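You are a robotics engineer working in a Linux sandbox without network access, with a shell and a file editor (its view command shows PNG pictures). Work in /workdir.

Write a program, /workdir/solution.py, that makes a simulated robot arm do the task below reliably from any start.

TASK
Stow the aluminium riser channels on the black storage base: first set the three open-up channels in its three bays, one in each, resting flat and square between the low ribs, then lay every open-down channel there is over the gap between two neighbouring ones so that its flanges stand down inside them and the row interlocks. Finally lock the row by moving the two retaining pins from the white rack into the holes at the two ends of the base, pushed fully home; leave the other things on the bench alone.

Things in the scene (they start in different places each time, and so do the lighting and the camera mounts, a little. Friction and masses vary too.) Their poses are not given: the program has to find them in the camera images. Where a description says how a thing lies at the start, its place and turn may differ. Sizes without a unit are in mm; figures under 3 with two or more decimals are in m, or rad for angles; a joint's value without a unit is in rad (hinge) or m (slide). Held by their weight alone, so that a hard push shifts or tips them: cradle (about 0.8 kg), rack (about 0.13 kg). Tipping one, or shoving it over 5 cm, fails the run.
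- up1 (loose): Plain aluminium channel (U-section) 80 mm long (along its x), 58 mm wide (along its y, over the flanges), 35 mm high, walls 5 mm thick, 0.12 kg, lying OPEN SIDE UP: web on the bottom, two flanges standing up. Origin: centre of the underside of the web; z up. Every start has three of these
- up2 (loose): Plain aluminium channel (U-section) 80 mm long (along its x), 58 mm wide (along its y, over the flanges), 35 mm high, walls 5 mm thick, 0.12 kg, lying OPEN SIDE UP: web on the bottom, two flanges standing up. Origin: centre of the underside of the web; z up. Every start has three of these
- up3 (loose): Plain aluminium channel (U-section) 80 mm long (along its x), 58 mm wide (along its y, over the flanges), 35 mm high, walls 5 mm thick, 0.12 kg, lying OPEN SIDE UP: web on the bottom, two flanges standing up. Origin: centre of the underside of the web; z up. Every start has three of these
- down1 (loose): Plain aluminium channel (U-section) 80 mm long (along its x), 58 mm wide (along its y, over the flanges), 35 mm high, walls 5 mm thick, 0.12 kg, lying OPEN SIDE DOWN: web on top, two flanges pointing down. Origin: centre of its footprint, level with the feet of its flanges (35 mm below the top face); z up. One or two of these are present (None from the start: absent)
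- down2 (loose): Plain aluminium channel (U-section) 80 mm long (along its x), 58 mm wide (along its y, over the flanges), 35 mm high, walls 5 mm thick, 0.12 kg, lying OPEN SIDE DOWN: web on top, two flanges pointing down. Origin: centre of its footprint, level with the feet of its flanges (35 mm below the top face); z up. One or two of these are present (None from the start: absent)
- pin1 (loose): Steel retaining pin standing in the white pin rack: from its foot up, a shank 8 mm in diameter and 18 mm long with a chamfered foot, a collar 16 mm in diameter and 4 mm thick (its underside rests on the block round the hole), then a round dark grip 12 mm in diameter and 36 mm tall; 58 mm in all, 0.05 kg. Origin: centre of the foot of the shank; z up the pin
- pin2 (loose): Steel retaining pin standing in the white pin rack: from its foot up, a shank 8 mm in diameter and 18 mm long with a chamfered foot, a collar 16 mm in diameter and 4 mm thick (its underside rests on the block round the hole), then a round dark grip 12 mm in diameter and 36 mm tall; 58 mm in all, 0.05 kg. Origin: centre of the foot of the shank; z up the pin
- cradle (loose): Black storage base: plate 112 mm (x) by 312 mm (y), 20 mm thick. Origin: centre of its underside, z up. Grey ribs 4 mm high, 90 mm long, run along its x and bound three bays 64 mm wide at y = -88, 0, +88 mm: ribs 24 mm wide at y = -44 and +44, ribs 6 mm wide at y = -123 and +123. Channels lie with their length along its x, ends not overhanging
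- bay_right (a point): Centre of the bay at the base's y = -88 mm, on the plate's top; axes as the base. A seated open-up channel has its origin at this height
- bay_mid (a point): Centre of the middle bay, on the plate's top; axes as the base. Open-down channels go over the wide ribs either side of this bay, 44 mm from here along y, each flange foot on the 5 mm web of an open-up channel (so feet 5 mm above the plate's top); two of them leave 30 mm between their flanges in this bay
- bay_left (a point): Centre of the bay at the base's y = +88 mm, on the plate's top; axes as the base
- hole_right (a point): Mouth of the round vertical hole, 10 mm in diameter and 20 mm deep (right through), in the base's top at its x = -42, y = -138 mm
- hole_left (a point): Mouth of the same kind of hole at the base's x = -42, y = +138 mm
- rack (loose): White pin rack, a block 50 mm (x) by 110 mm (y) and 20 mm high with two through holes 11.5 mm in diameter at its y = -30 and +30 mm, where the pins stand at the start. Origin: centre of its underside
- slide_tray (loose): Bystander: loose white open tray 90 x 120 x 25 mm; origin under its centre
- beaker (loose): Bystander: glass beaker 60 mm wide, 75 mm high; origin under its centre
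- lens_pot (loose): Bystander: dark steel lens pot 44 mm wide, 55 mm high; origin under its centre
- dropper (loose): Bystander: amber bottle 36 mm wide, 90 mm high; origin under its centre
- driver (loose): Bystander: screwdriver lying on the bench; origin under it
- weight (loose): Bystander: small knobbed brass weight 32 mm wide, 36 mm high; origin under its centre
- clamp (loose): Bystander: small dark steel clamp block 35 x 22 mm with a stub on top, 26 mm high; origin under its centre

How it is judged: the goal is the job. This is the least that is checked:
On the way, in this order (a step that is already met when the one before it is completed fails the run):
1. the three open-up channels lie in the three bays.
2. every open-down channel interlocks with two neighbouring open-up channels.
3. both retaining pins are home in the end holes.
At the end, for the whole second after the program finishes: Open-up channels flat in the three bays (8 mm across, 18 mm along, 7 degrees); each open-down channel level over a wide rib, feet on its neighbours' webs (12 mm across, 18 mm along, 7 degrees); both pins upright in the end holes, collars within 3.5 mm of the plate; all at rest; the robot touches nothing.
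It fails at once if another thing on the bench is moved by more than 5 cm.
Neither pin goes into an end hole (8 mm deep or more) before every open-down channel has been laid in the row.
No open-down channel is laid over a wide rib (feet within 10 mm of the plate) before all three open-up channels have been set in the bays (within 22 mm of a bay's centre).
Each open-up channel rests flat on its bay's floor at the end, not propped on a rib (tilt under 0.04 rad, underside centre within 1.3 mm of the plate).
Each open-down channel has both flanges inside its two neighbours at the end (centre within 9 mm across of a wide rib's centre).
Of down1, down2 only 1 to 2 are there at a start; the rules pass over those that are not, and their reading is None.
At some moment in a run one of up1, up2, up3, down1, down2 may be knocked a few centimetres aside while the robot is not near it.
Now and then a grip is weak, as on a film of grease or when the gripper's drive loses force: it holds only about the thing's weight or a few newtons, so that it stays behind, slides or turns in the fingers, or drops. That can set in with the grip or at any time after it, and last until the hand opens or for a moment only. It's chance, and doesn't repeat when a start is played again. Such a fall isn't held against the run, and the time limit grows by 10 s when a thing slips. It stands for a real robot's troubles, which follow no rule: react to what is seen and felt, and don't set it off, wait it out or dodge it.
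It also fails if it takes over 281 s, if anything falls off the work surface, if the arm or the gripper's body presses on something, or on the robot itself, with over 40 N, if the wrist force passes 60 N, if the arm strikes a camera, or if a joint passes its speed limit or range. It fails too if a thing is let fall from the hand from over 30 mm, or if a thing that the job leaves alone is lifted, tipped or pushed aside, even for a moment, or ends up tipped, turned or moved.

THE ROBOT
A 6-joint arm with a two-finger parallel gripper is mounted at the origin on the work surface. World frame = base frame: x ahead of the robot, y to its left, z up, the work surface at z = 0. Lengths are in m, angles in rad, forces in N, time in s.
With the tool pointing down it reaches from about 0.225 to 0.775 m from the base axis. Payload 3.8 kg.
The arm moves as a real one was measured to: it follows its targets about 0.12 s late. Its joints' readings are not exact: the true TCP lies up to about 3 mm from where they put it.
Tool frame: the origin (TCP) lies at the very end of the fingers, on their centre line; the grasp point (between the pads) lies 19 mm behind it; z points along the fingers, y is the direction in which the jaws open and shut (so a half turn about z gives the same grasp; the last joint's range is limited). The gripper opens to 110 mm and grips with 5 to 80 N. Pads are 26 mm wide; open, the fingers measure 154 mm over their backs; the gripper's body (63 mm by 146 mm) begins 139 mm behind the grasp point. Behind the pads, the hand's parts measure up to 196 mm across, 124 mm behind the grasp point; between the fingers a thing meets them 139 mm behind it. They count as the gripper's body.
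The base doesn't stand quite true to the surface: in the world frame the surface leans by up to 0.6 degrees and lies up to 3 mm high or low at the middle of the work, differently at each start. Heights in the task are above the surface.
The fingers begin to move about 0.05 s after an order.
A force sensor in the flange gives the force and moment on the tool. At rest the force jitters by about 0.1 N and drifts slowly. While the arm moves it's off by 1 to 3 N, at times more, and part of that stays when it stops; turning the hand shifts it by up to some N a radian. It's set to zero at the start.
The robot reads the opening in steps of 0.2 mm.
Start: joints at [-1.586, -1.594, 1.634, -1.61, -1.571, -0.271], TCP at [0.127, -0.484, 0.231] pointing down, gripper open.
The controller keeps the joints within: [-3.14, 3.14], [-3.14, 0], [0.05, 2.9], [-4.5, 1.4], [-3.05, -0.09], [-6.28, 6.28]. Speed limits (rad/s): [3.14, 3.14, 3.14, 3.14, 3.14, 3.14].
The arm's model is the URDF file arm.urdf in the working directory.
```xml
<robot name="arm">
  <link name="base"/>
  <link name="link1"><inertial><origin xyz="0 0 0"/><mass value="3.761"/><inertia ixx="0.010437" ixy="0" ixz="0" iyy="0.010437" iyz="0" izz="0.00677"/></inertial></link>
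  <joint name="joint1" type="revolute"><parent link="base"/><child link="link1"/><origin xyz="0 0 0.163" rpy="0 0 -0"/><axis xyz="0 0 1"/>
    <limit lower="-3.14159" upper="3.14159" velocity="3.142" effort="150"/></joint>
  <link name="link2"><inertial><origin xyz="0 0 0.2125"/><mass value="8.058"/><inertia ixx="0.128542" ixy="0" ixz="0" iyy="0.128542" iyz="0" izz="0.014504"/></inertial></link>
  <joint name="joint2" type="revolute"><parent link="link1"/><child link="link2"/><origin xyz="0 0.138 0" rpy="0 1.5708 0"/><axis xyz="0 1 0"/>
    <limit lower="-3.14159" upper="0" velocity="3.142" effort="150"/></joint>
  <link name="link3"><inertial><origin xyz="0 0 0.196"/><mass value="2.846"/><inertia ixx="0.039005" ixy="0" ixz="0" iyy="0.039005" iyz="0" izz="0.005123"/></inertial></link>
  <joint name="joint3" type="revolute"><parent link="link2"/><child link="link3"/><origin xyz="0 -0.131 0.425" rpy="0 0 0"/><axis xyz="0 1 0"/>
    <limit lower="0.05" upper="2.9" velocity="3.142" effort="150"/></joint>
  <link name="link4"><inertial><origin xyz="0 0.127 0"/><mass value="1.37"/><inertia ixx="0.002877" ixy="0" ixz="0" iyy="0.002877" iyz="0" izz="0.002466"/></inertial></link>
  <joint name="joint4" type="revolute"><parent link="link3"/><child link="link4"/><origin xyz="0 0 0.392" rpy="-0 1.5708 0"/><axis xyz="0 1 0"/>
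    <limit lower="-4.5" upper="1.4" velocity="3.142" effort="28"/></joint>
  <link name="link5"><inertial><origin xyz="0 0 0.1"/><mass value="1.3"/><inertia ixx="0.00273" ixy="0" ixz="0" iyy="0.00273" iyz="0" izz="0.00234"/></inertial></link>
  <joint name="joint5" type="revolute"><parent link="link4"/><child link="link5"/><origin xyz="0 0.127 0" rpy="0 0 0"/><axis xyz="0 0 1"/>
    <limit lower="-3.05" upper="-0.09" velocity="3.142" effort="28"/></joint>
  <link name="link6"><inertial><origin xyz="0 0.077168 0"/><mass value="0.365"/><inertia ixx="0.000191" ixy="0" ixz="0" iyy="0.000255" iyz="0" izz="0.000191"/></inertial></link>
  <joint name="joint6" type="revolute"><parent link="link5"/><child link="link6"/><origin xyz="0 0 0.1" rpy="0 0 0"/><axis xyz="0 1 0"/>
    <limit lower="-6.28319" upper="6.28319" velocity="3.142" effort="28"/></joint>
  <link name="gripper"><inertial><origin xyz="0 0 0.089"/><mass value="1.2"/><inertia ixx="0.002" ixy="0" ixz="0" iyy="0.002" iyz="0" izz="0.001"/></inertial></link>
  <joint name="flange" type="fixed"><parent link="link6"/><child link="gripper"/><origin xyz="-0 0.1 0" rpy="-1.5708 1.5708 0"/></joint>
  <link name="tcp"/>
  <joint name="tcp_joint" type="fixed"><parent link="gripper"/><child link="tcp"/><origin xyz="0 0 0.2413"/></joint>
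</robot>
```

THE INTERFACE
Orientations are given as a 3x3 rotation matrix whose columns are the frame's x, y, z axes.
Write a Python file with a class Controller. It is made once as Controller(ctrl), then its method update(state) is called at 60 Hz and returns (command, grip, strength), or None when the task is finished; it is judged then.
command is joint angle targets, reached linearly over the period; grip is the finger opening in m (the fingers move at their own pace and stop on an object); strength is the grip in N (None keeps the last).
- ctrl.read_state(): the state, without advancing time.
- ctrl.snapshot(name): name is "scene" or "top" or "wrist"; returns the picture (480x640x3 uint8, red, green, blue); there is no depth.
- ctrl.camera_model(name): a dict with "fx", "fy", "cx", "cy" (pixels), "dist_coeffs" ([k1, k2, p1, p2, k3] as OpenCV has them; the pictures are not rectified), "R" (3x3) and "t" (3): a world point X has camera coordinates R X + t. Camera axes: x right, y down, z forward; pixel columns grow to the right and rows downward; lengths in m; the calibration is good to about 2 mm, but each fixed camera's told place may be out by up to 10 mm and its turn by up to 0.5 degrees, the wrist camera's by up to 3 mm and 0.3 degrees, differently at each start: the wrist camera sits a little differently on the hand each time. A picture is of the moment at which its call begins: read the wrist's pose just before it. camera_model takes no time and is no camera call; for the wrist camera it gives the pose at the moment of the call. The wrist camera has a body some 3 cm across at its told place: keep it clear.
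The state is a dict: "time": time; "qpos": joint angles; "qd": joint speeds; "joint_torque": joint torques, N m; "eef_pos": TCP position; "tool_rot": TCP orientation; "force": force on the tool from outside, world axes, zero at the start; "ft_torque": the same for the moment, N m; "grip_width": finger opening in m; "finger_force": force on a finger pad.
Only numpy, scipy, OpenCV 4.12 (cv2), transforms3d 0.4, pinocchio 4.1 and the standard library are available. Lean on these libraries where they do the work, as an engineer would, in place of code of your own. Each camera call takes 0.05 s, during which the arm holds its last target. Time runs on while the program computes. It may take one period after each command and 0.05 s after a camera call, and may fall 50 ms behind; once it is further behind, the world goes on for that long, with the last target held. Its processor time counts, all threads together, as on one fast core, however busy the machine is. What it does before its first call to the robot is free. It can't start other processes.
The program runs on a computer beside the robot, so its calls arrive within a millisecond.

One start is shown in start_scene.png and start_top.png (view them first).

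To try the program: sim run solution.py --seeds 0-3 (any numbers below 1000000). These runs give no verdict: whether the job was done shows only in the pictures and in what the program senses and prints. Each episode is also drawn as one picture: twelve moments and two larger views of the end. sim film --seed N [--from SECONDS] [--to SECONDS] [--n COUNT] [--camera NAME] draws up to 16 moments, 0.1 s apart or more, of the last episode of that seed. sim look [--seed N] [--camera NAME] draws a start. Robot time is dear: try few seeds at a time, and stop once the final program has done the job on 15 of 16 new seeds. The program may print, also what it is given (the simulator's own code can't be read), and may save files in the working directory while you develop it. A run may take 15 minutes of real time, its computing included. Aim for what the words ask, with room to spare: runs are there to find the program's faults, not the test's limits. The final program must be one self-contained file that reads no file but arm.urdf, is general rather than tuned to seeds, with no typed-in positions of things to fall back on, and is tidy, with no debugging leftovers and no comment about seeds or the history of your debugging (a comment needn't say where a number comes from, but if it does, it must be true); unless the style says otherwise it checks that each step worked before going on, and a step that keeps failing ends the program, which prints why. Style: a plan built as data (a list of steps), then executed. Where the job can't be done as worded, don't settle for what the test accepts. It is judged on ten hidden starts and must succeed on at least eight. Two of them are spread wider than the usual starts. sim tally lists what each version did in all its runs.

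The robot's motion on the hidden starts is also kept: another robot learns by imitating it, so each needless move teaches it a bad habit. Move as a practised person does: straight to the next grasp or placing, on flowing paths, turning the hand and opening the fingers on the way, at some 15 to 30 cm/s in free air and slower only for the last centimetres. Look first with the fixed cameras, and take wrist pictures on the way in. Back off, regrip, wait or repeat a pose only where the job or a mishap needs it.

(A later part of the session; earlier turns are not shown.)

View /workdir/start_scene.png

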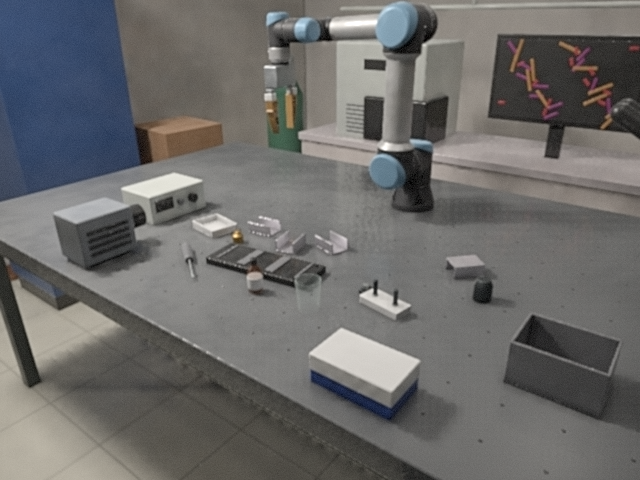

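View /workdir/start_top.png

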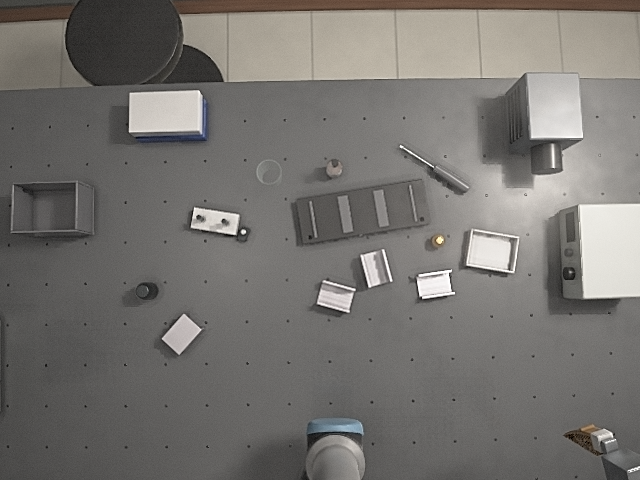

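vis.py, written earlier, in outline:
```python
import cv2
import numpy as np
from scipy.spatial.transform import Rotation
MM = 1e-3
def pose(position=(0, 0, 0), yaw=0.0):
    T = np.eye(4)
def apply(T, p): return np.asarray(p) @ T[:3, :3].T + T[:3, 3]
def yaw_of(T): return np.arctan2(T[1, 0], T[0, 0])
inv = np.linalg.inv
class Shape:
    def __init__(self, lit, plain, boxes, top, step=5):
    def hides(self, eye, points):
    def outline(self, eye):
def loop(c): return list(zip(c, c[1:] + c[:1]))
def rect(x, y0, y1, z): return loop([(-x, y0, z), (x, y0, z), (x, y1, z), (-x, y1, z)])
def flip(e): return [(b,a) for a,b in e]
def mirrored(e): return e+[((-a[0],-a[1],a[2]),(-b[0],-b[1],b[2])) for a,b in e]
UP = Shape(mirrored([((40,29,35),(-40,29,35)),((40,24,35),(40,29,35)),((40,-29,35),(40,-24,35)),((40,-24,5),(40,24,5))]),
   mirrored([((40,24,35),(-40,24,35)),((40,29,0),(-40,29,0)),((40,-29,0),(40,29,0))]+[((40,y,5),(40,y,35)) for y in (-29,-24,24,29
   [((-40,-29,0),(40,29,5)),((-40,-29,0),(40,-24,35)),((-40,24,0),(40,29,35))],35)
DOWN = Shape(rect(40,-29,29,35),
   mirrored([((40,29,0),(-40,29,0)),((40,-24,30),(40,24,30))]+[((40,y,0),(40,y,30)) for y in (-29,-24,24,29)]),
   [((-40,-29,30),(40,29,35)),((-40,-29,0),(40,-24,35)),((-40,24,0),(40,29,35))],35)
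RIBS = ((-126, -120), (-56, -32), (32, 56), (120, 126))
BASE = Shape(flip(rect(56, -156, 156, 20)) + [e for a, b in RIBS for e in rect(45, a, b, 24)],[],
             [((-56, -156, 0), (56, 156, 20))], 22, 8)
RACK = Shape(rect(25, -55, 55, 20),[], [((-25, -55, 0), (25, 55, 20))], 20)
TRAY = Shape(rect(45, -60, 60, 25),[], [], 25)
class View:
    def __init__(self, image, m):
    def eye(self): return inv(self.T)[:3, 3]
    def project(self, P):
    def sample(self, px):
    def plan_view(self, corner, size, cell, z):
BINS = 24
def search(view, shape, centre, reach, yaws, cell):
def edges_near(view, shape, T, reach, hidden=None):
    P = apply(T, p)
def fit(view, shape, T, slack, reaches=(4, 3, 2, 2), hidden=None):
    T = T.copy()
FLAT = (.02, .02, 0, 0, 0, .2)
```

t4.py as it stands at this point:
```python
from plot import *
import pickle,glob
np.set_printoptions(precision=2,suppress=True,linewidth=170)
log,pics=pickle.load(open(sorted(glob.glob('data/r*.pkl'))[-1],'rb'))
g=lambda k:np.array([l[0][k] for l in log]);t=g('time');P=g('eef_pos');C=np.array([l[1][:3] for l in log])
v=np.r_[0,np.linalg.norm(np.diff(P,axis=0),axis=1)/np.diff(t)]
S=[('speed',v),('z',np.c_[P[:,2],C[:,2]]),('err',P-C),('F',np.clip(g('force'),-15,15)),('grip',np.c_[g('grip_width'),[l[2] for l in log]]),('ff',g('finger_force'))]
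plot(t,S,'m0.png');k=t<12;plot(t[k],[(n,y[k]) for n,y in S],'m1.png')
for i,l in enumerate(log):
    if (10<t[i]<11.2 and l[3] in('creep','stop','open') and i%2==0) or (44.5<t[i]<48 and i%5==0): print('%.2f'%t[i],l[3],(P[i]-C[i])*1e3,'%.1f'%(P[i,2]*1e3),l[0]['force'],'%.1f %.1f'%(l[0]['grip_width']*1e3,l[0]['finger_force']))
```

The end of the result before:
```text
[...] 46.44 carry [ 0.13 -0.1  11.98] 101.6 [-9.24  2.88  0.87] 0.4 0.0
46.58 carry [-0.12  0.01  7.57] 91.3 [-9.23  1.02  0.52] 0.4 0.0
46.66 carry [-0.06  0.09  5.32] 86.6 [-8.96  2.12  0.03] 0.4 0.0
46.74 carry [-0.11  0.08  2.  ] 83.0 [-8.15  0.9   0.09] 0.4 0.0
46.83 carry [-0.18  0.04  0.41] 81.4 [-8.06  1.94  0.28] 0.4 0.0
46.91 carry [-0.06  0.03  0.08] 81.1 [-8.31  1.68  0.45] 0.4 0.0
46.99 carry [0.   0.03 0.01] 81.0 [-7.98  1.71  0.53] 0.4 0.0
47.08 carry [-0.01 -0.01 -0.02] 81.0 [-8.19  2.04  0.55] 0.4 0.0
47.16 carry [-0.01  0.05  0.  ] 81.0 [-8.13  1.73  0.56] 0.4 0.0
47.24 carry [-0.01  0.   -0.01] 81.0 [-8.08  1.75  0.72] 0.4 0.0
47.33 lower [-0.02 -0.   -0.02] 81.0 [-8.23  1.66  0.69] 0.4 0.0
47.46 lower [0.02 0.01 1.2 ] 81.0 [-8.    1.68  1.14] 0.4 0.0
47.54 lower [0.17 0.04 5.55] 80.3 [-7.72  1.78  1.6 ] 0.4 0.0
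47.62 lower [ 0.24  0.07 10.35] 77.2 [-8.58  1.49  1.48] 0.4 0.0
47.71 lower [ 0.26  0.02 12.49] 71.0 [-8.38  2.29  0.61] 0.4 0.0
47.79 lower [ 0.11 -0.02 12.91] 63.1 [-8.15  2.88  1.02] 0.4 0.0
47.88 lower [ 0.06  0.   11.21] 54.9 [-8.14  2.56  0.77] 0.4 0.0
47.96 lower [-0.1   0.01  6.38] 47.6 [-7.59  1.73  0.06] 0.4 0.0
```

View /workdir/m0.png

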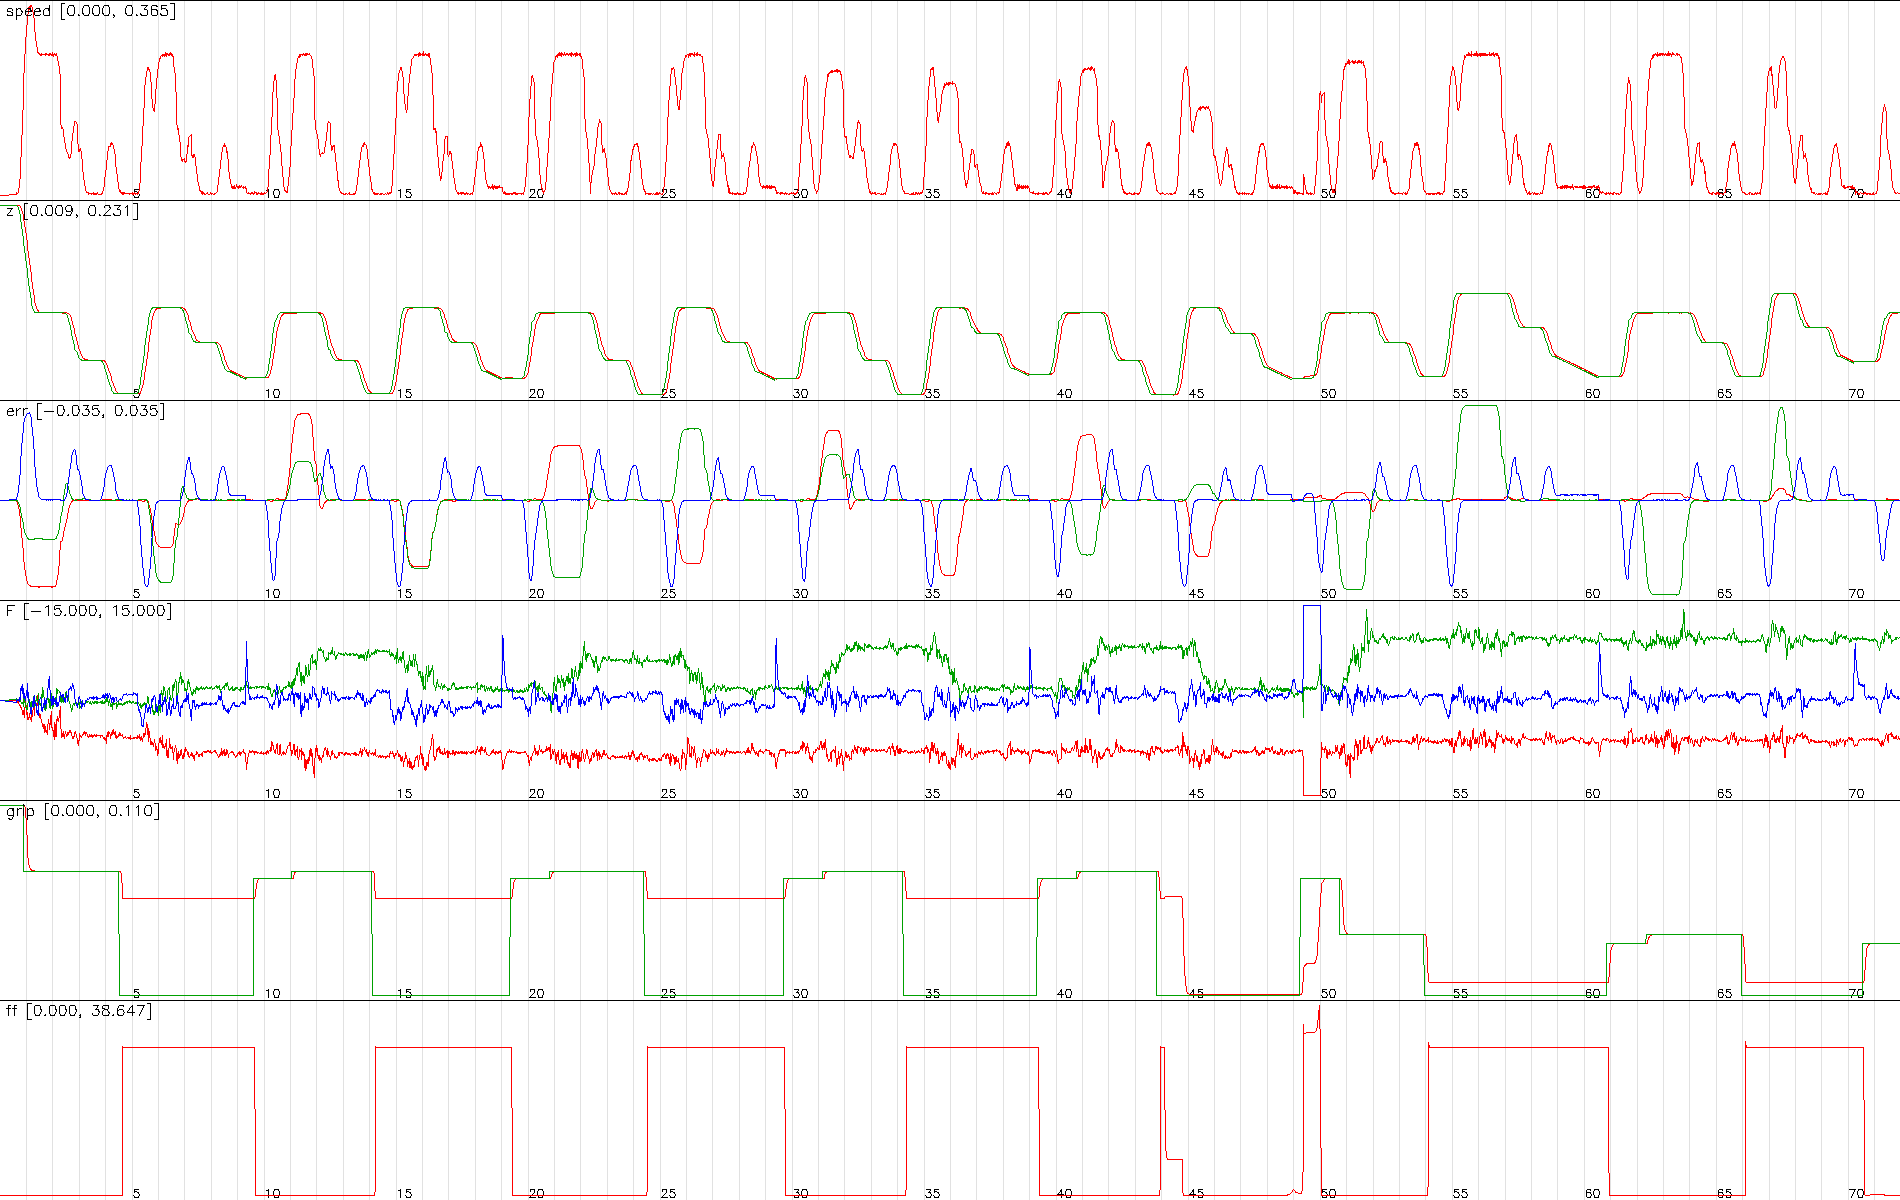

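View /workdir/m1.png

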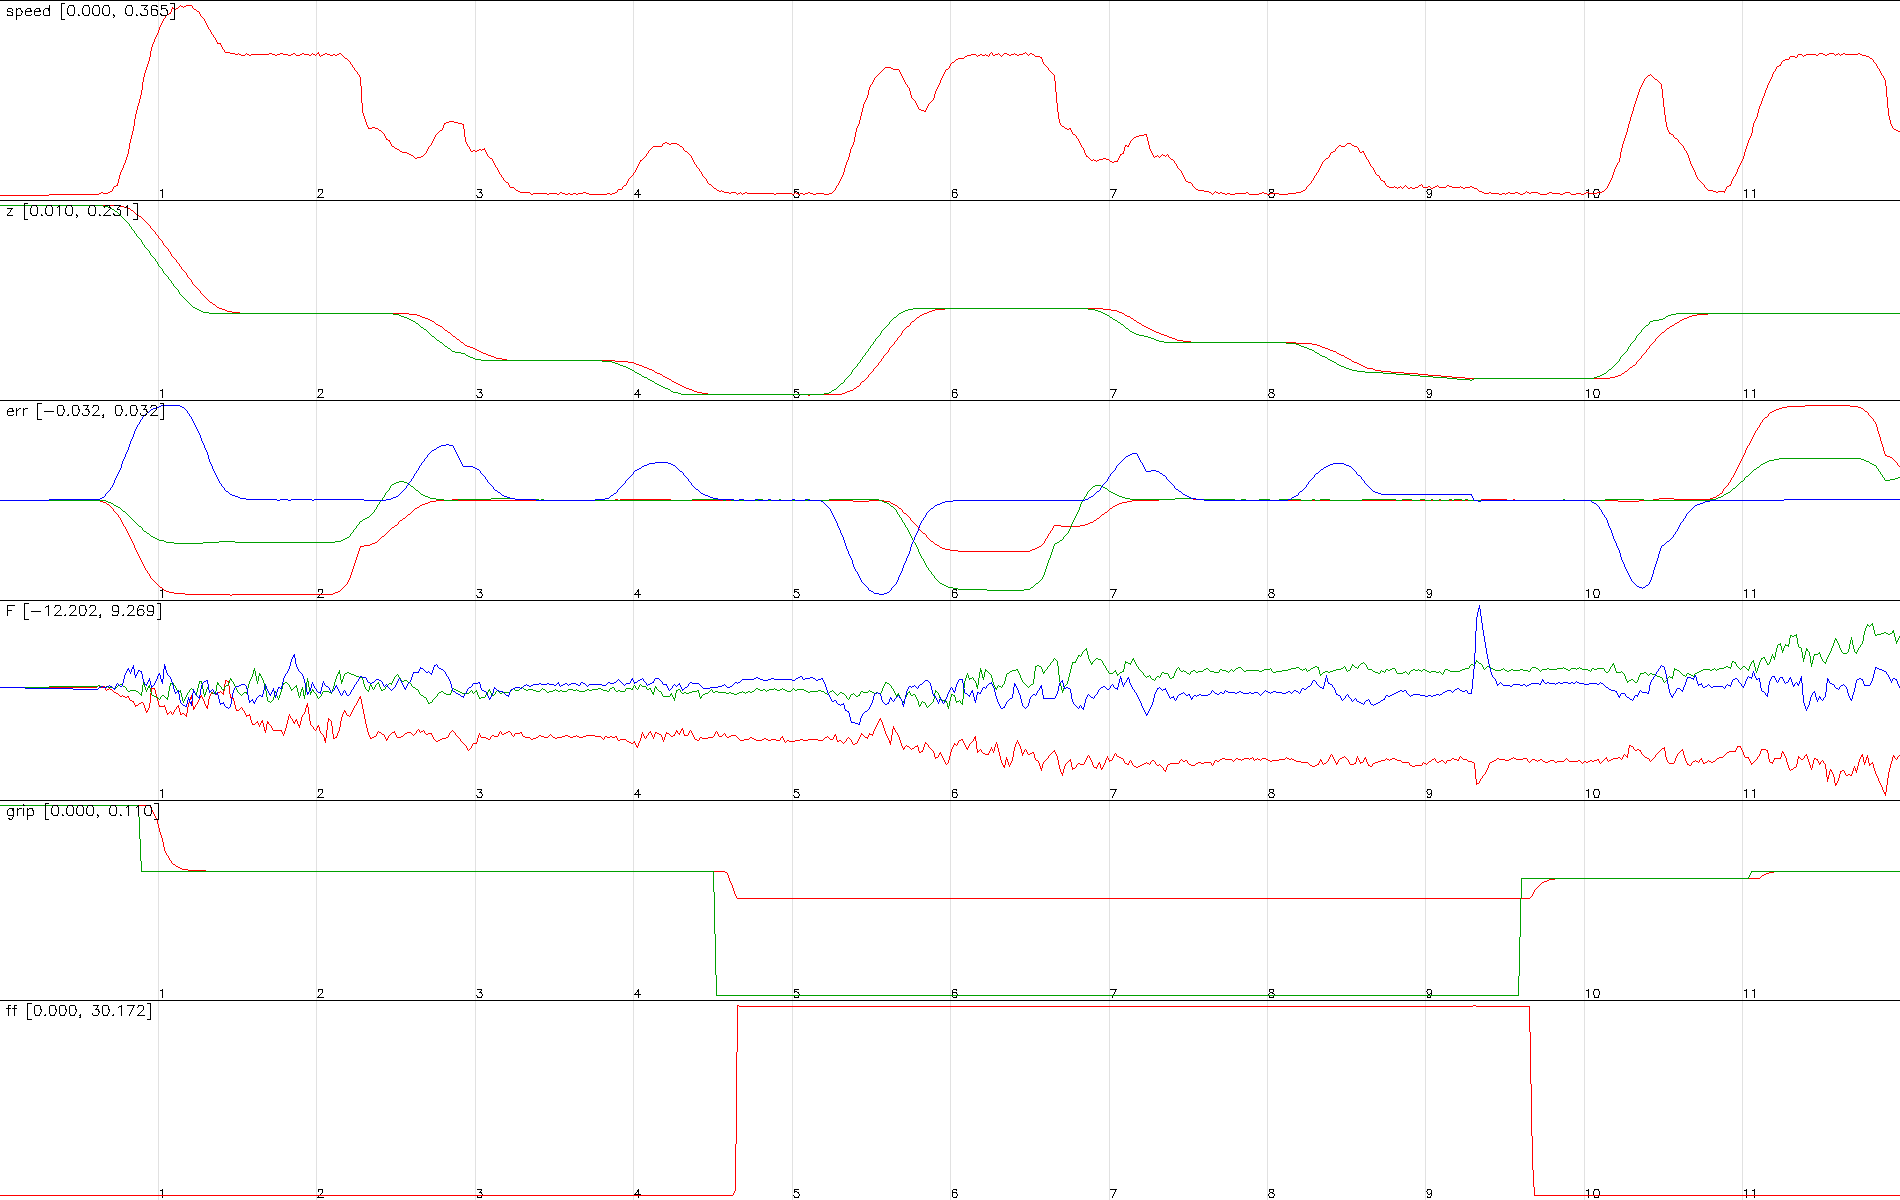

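```bash
cd /workdir; cat > t4.py <<'E'
from vis import *
import pickle,glob
log,pics=pickle.load(open(sorted(glob.glob('data/r*.pkl'))[-1],'rb'))
L=[(37,332,252),(38,332,262),(44,332,252),(42,332,262),(40,330,250),(41,330,260),(47,335,250),(48,335,260),(5,262,185),(26,195,185),(19,400,185),(49,340,270)]
ims=[cv2.resize(np.clip(pics[i]['im'][y-40:y+40,x-40:x+40]*(1.0 if k<3 else 1.6),0,255).astype(np.uint8),None,fx=6,fy=6,interpolation=cv2.INTER_CUBIC) for k,(i,x,y) in enumerate(L)]
cv2.imwrite('m0.png',np.vstack([np.hstack(ims[k:k+4]) for k in range(0,12,4)])[:,:,::-1])
E
python3 t4.py
```

View /workdir/m0.png

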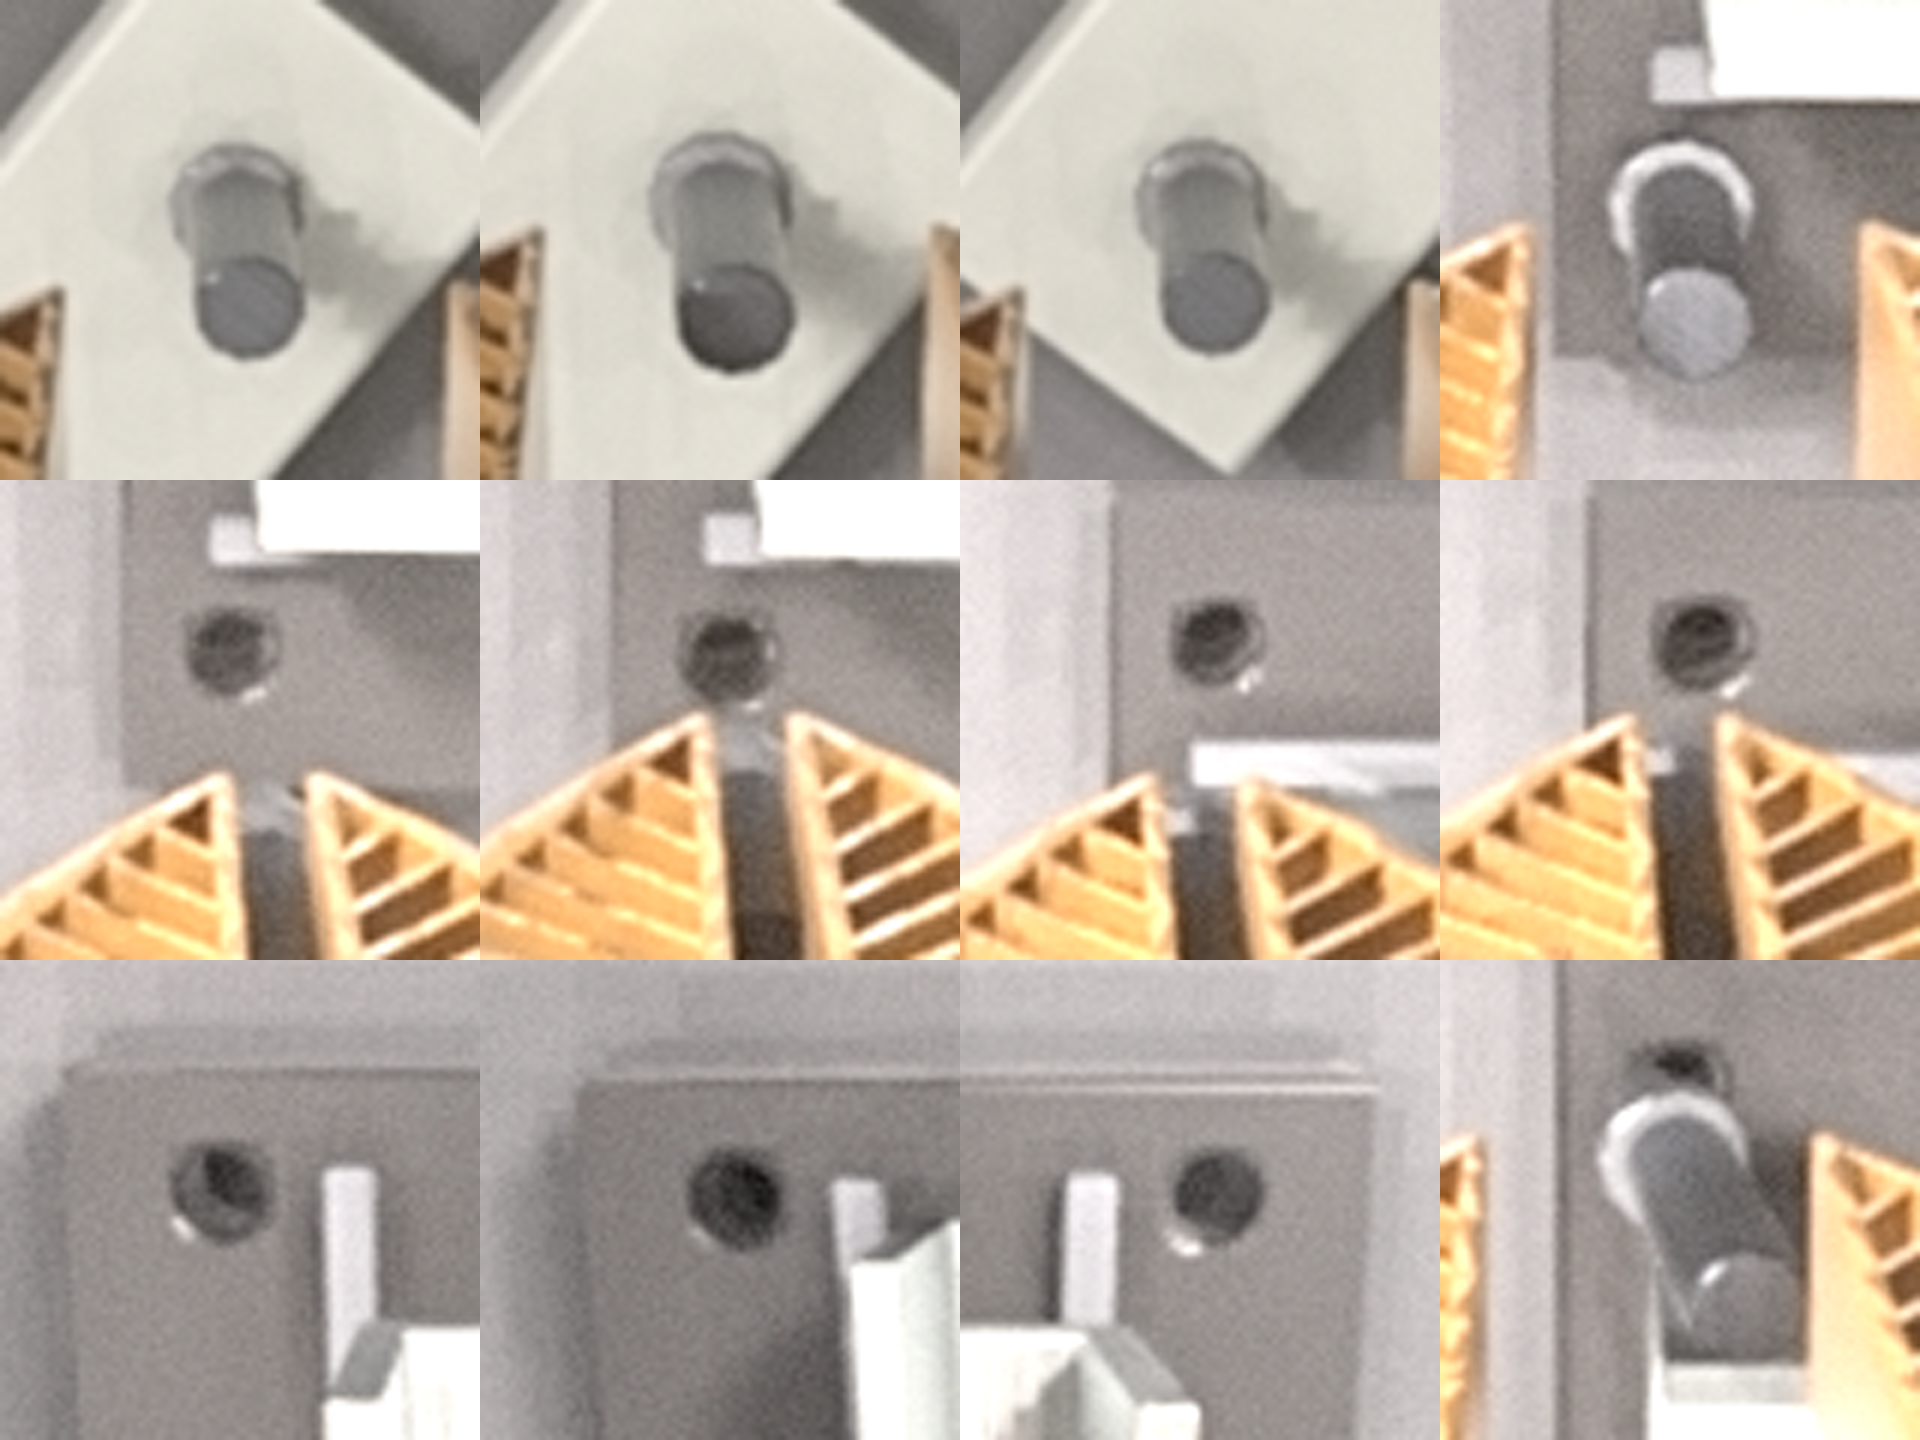

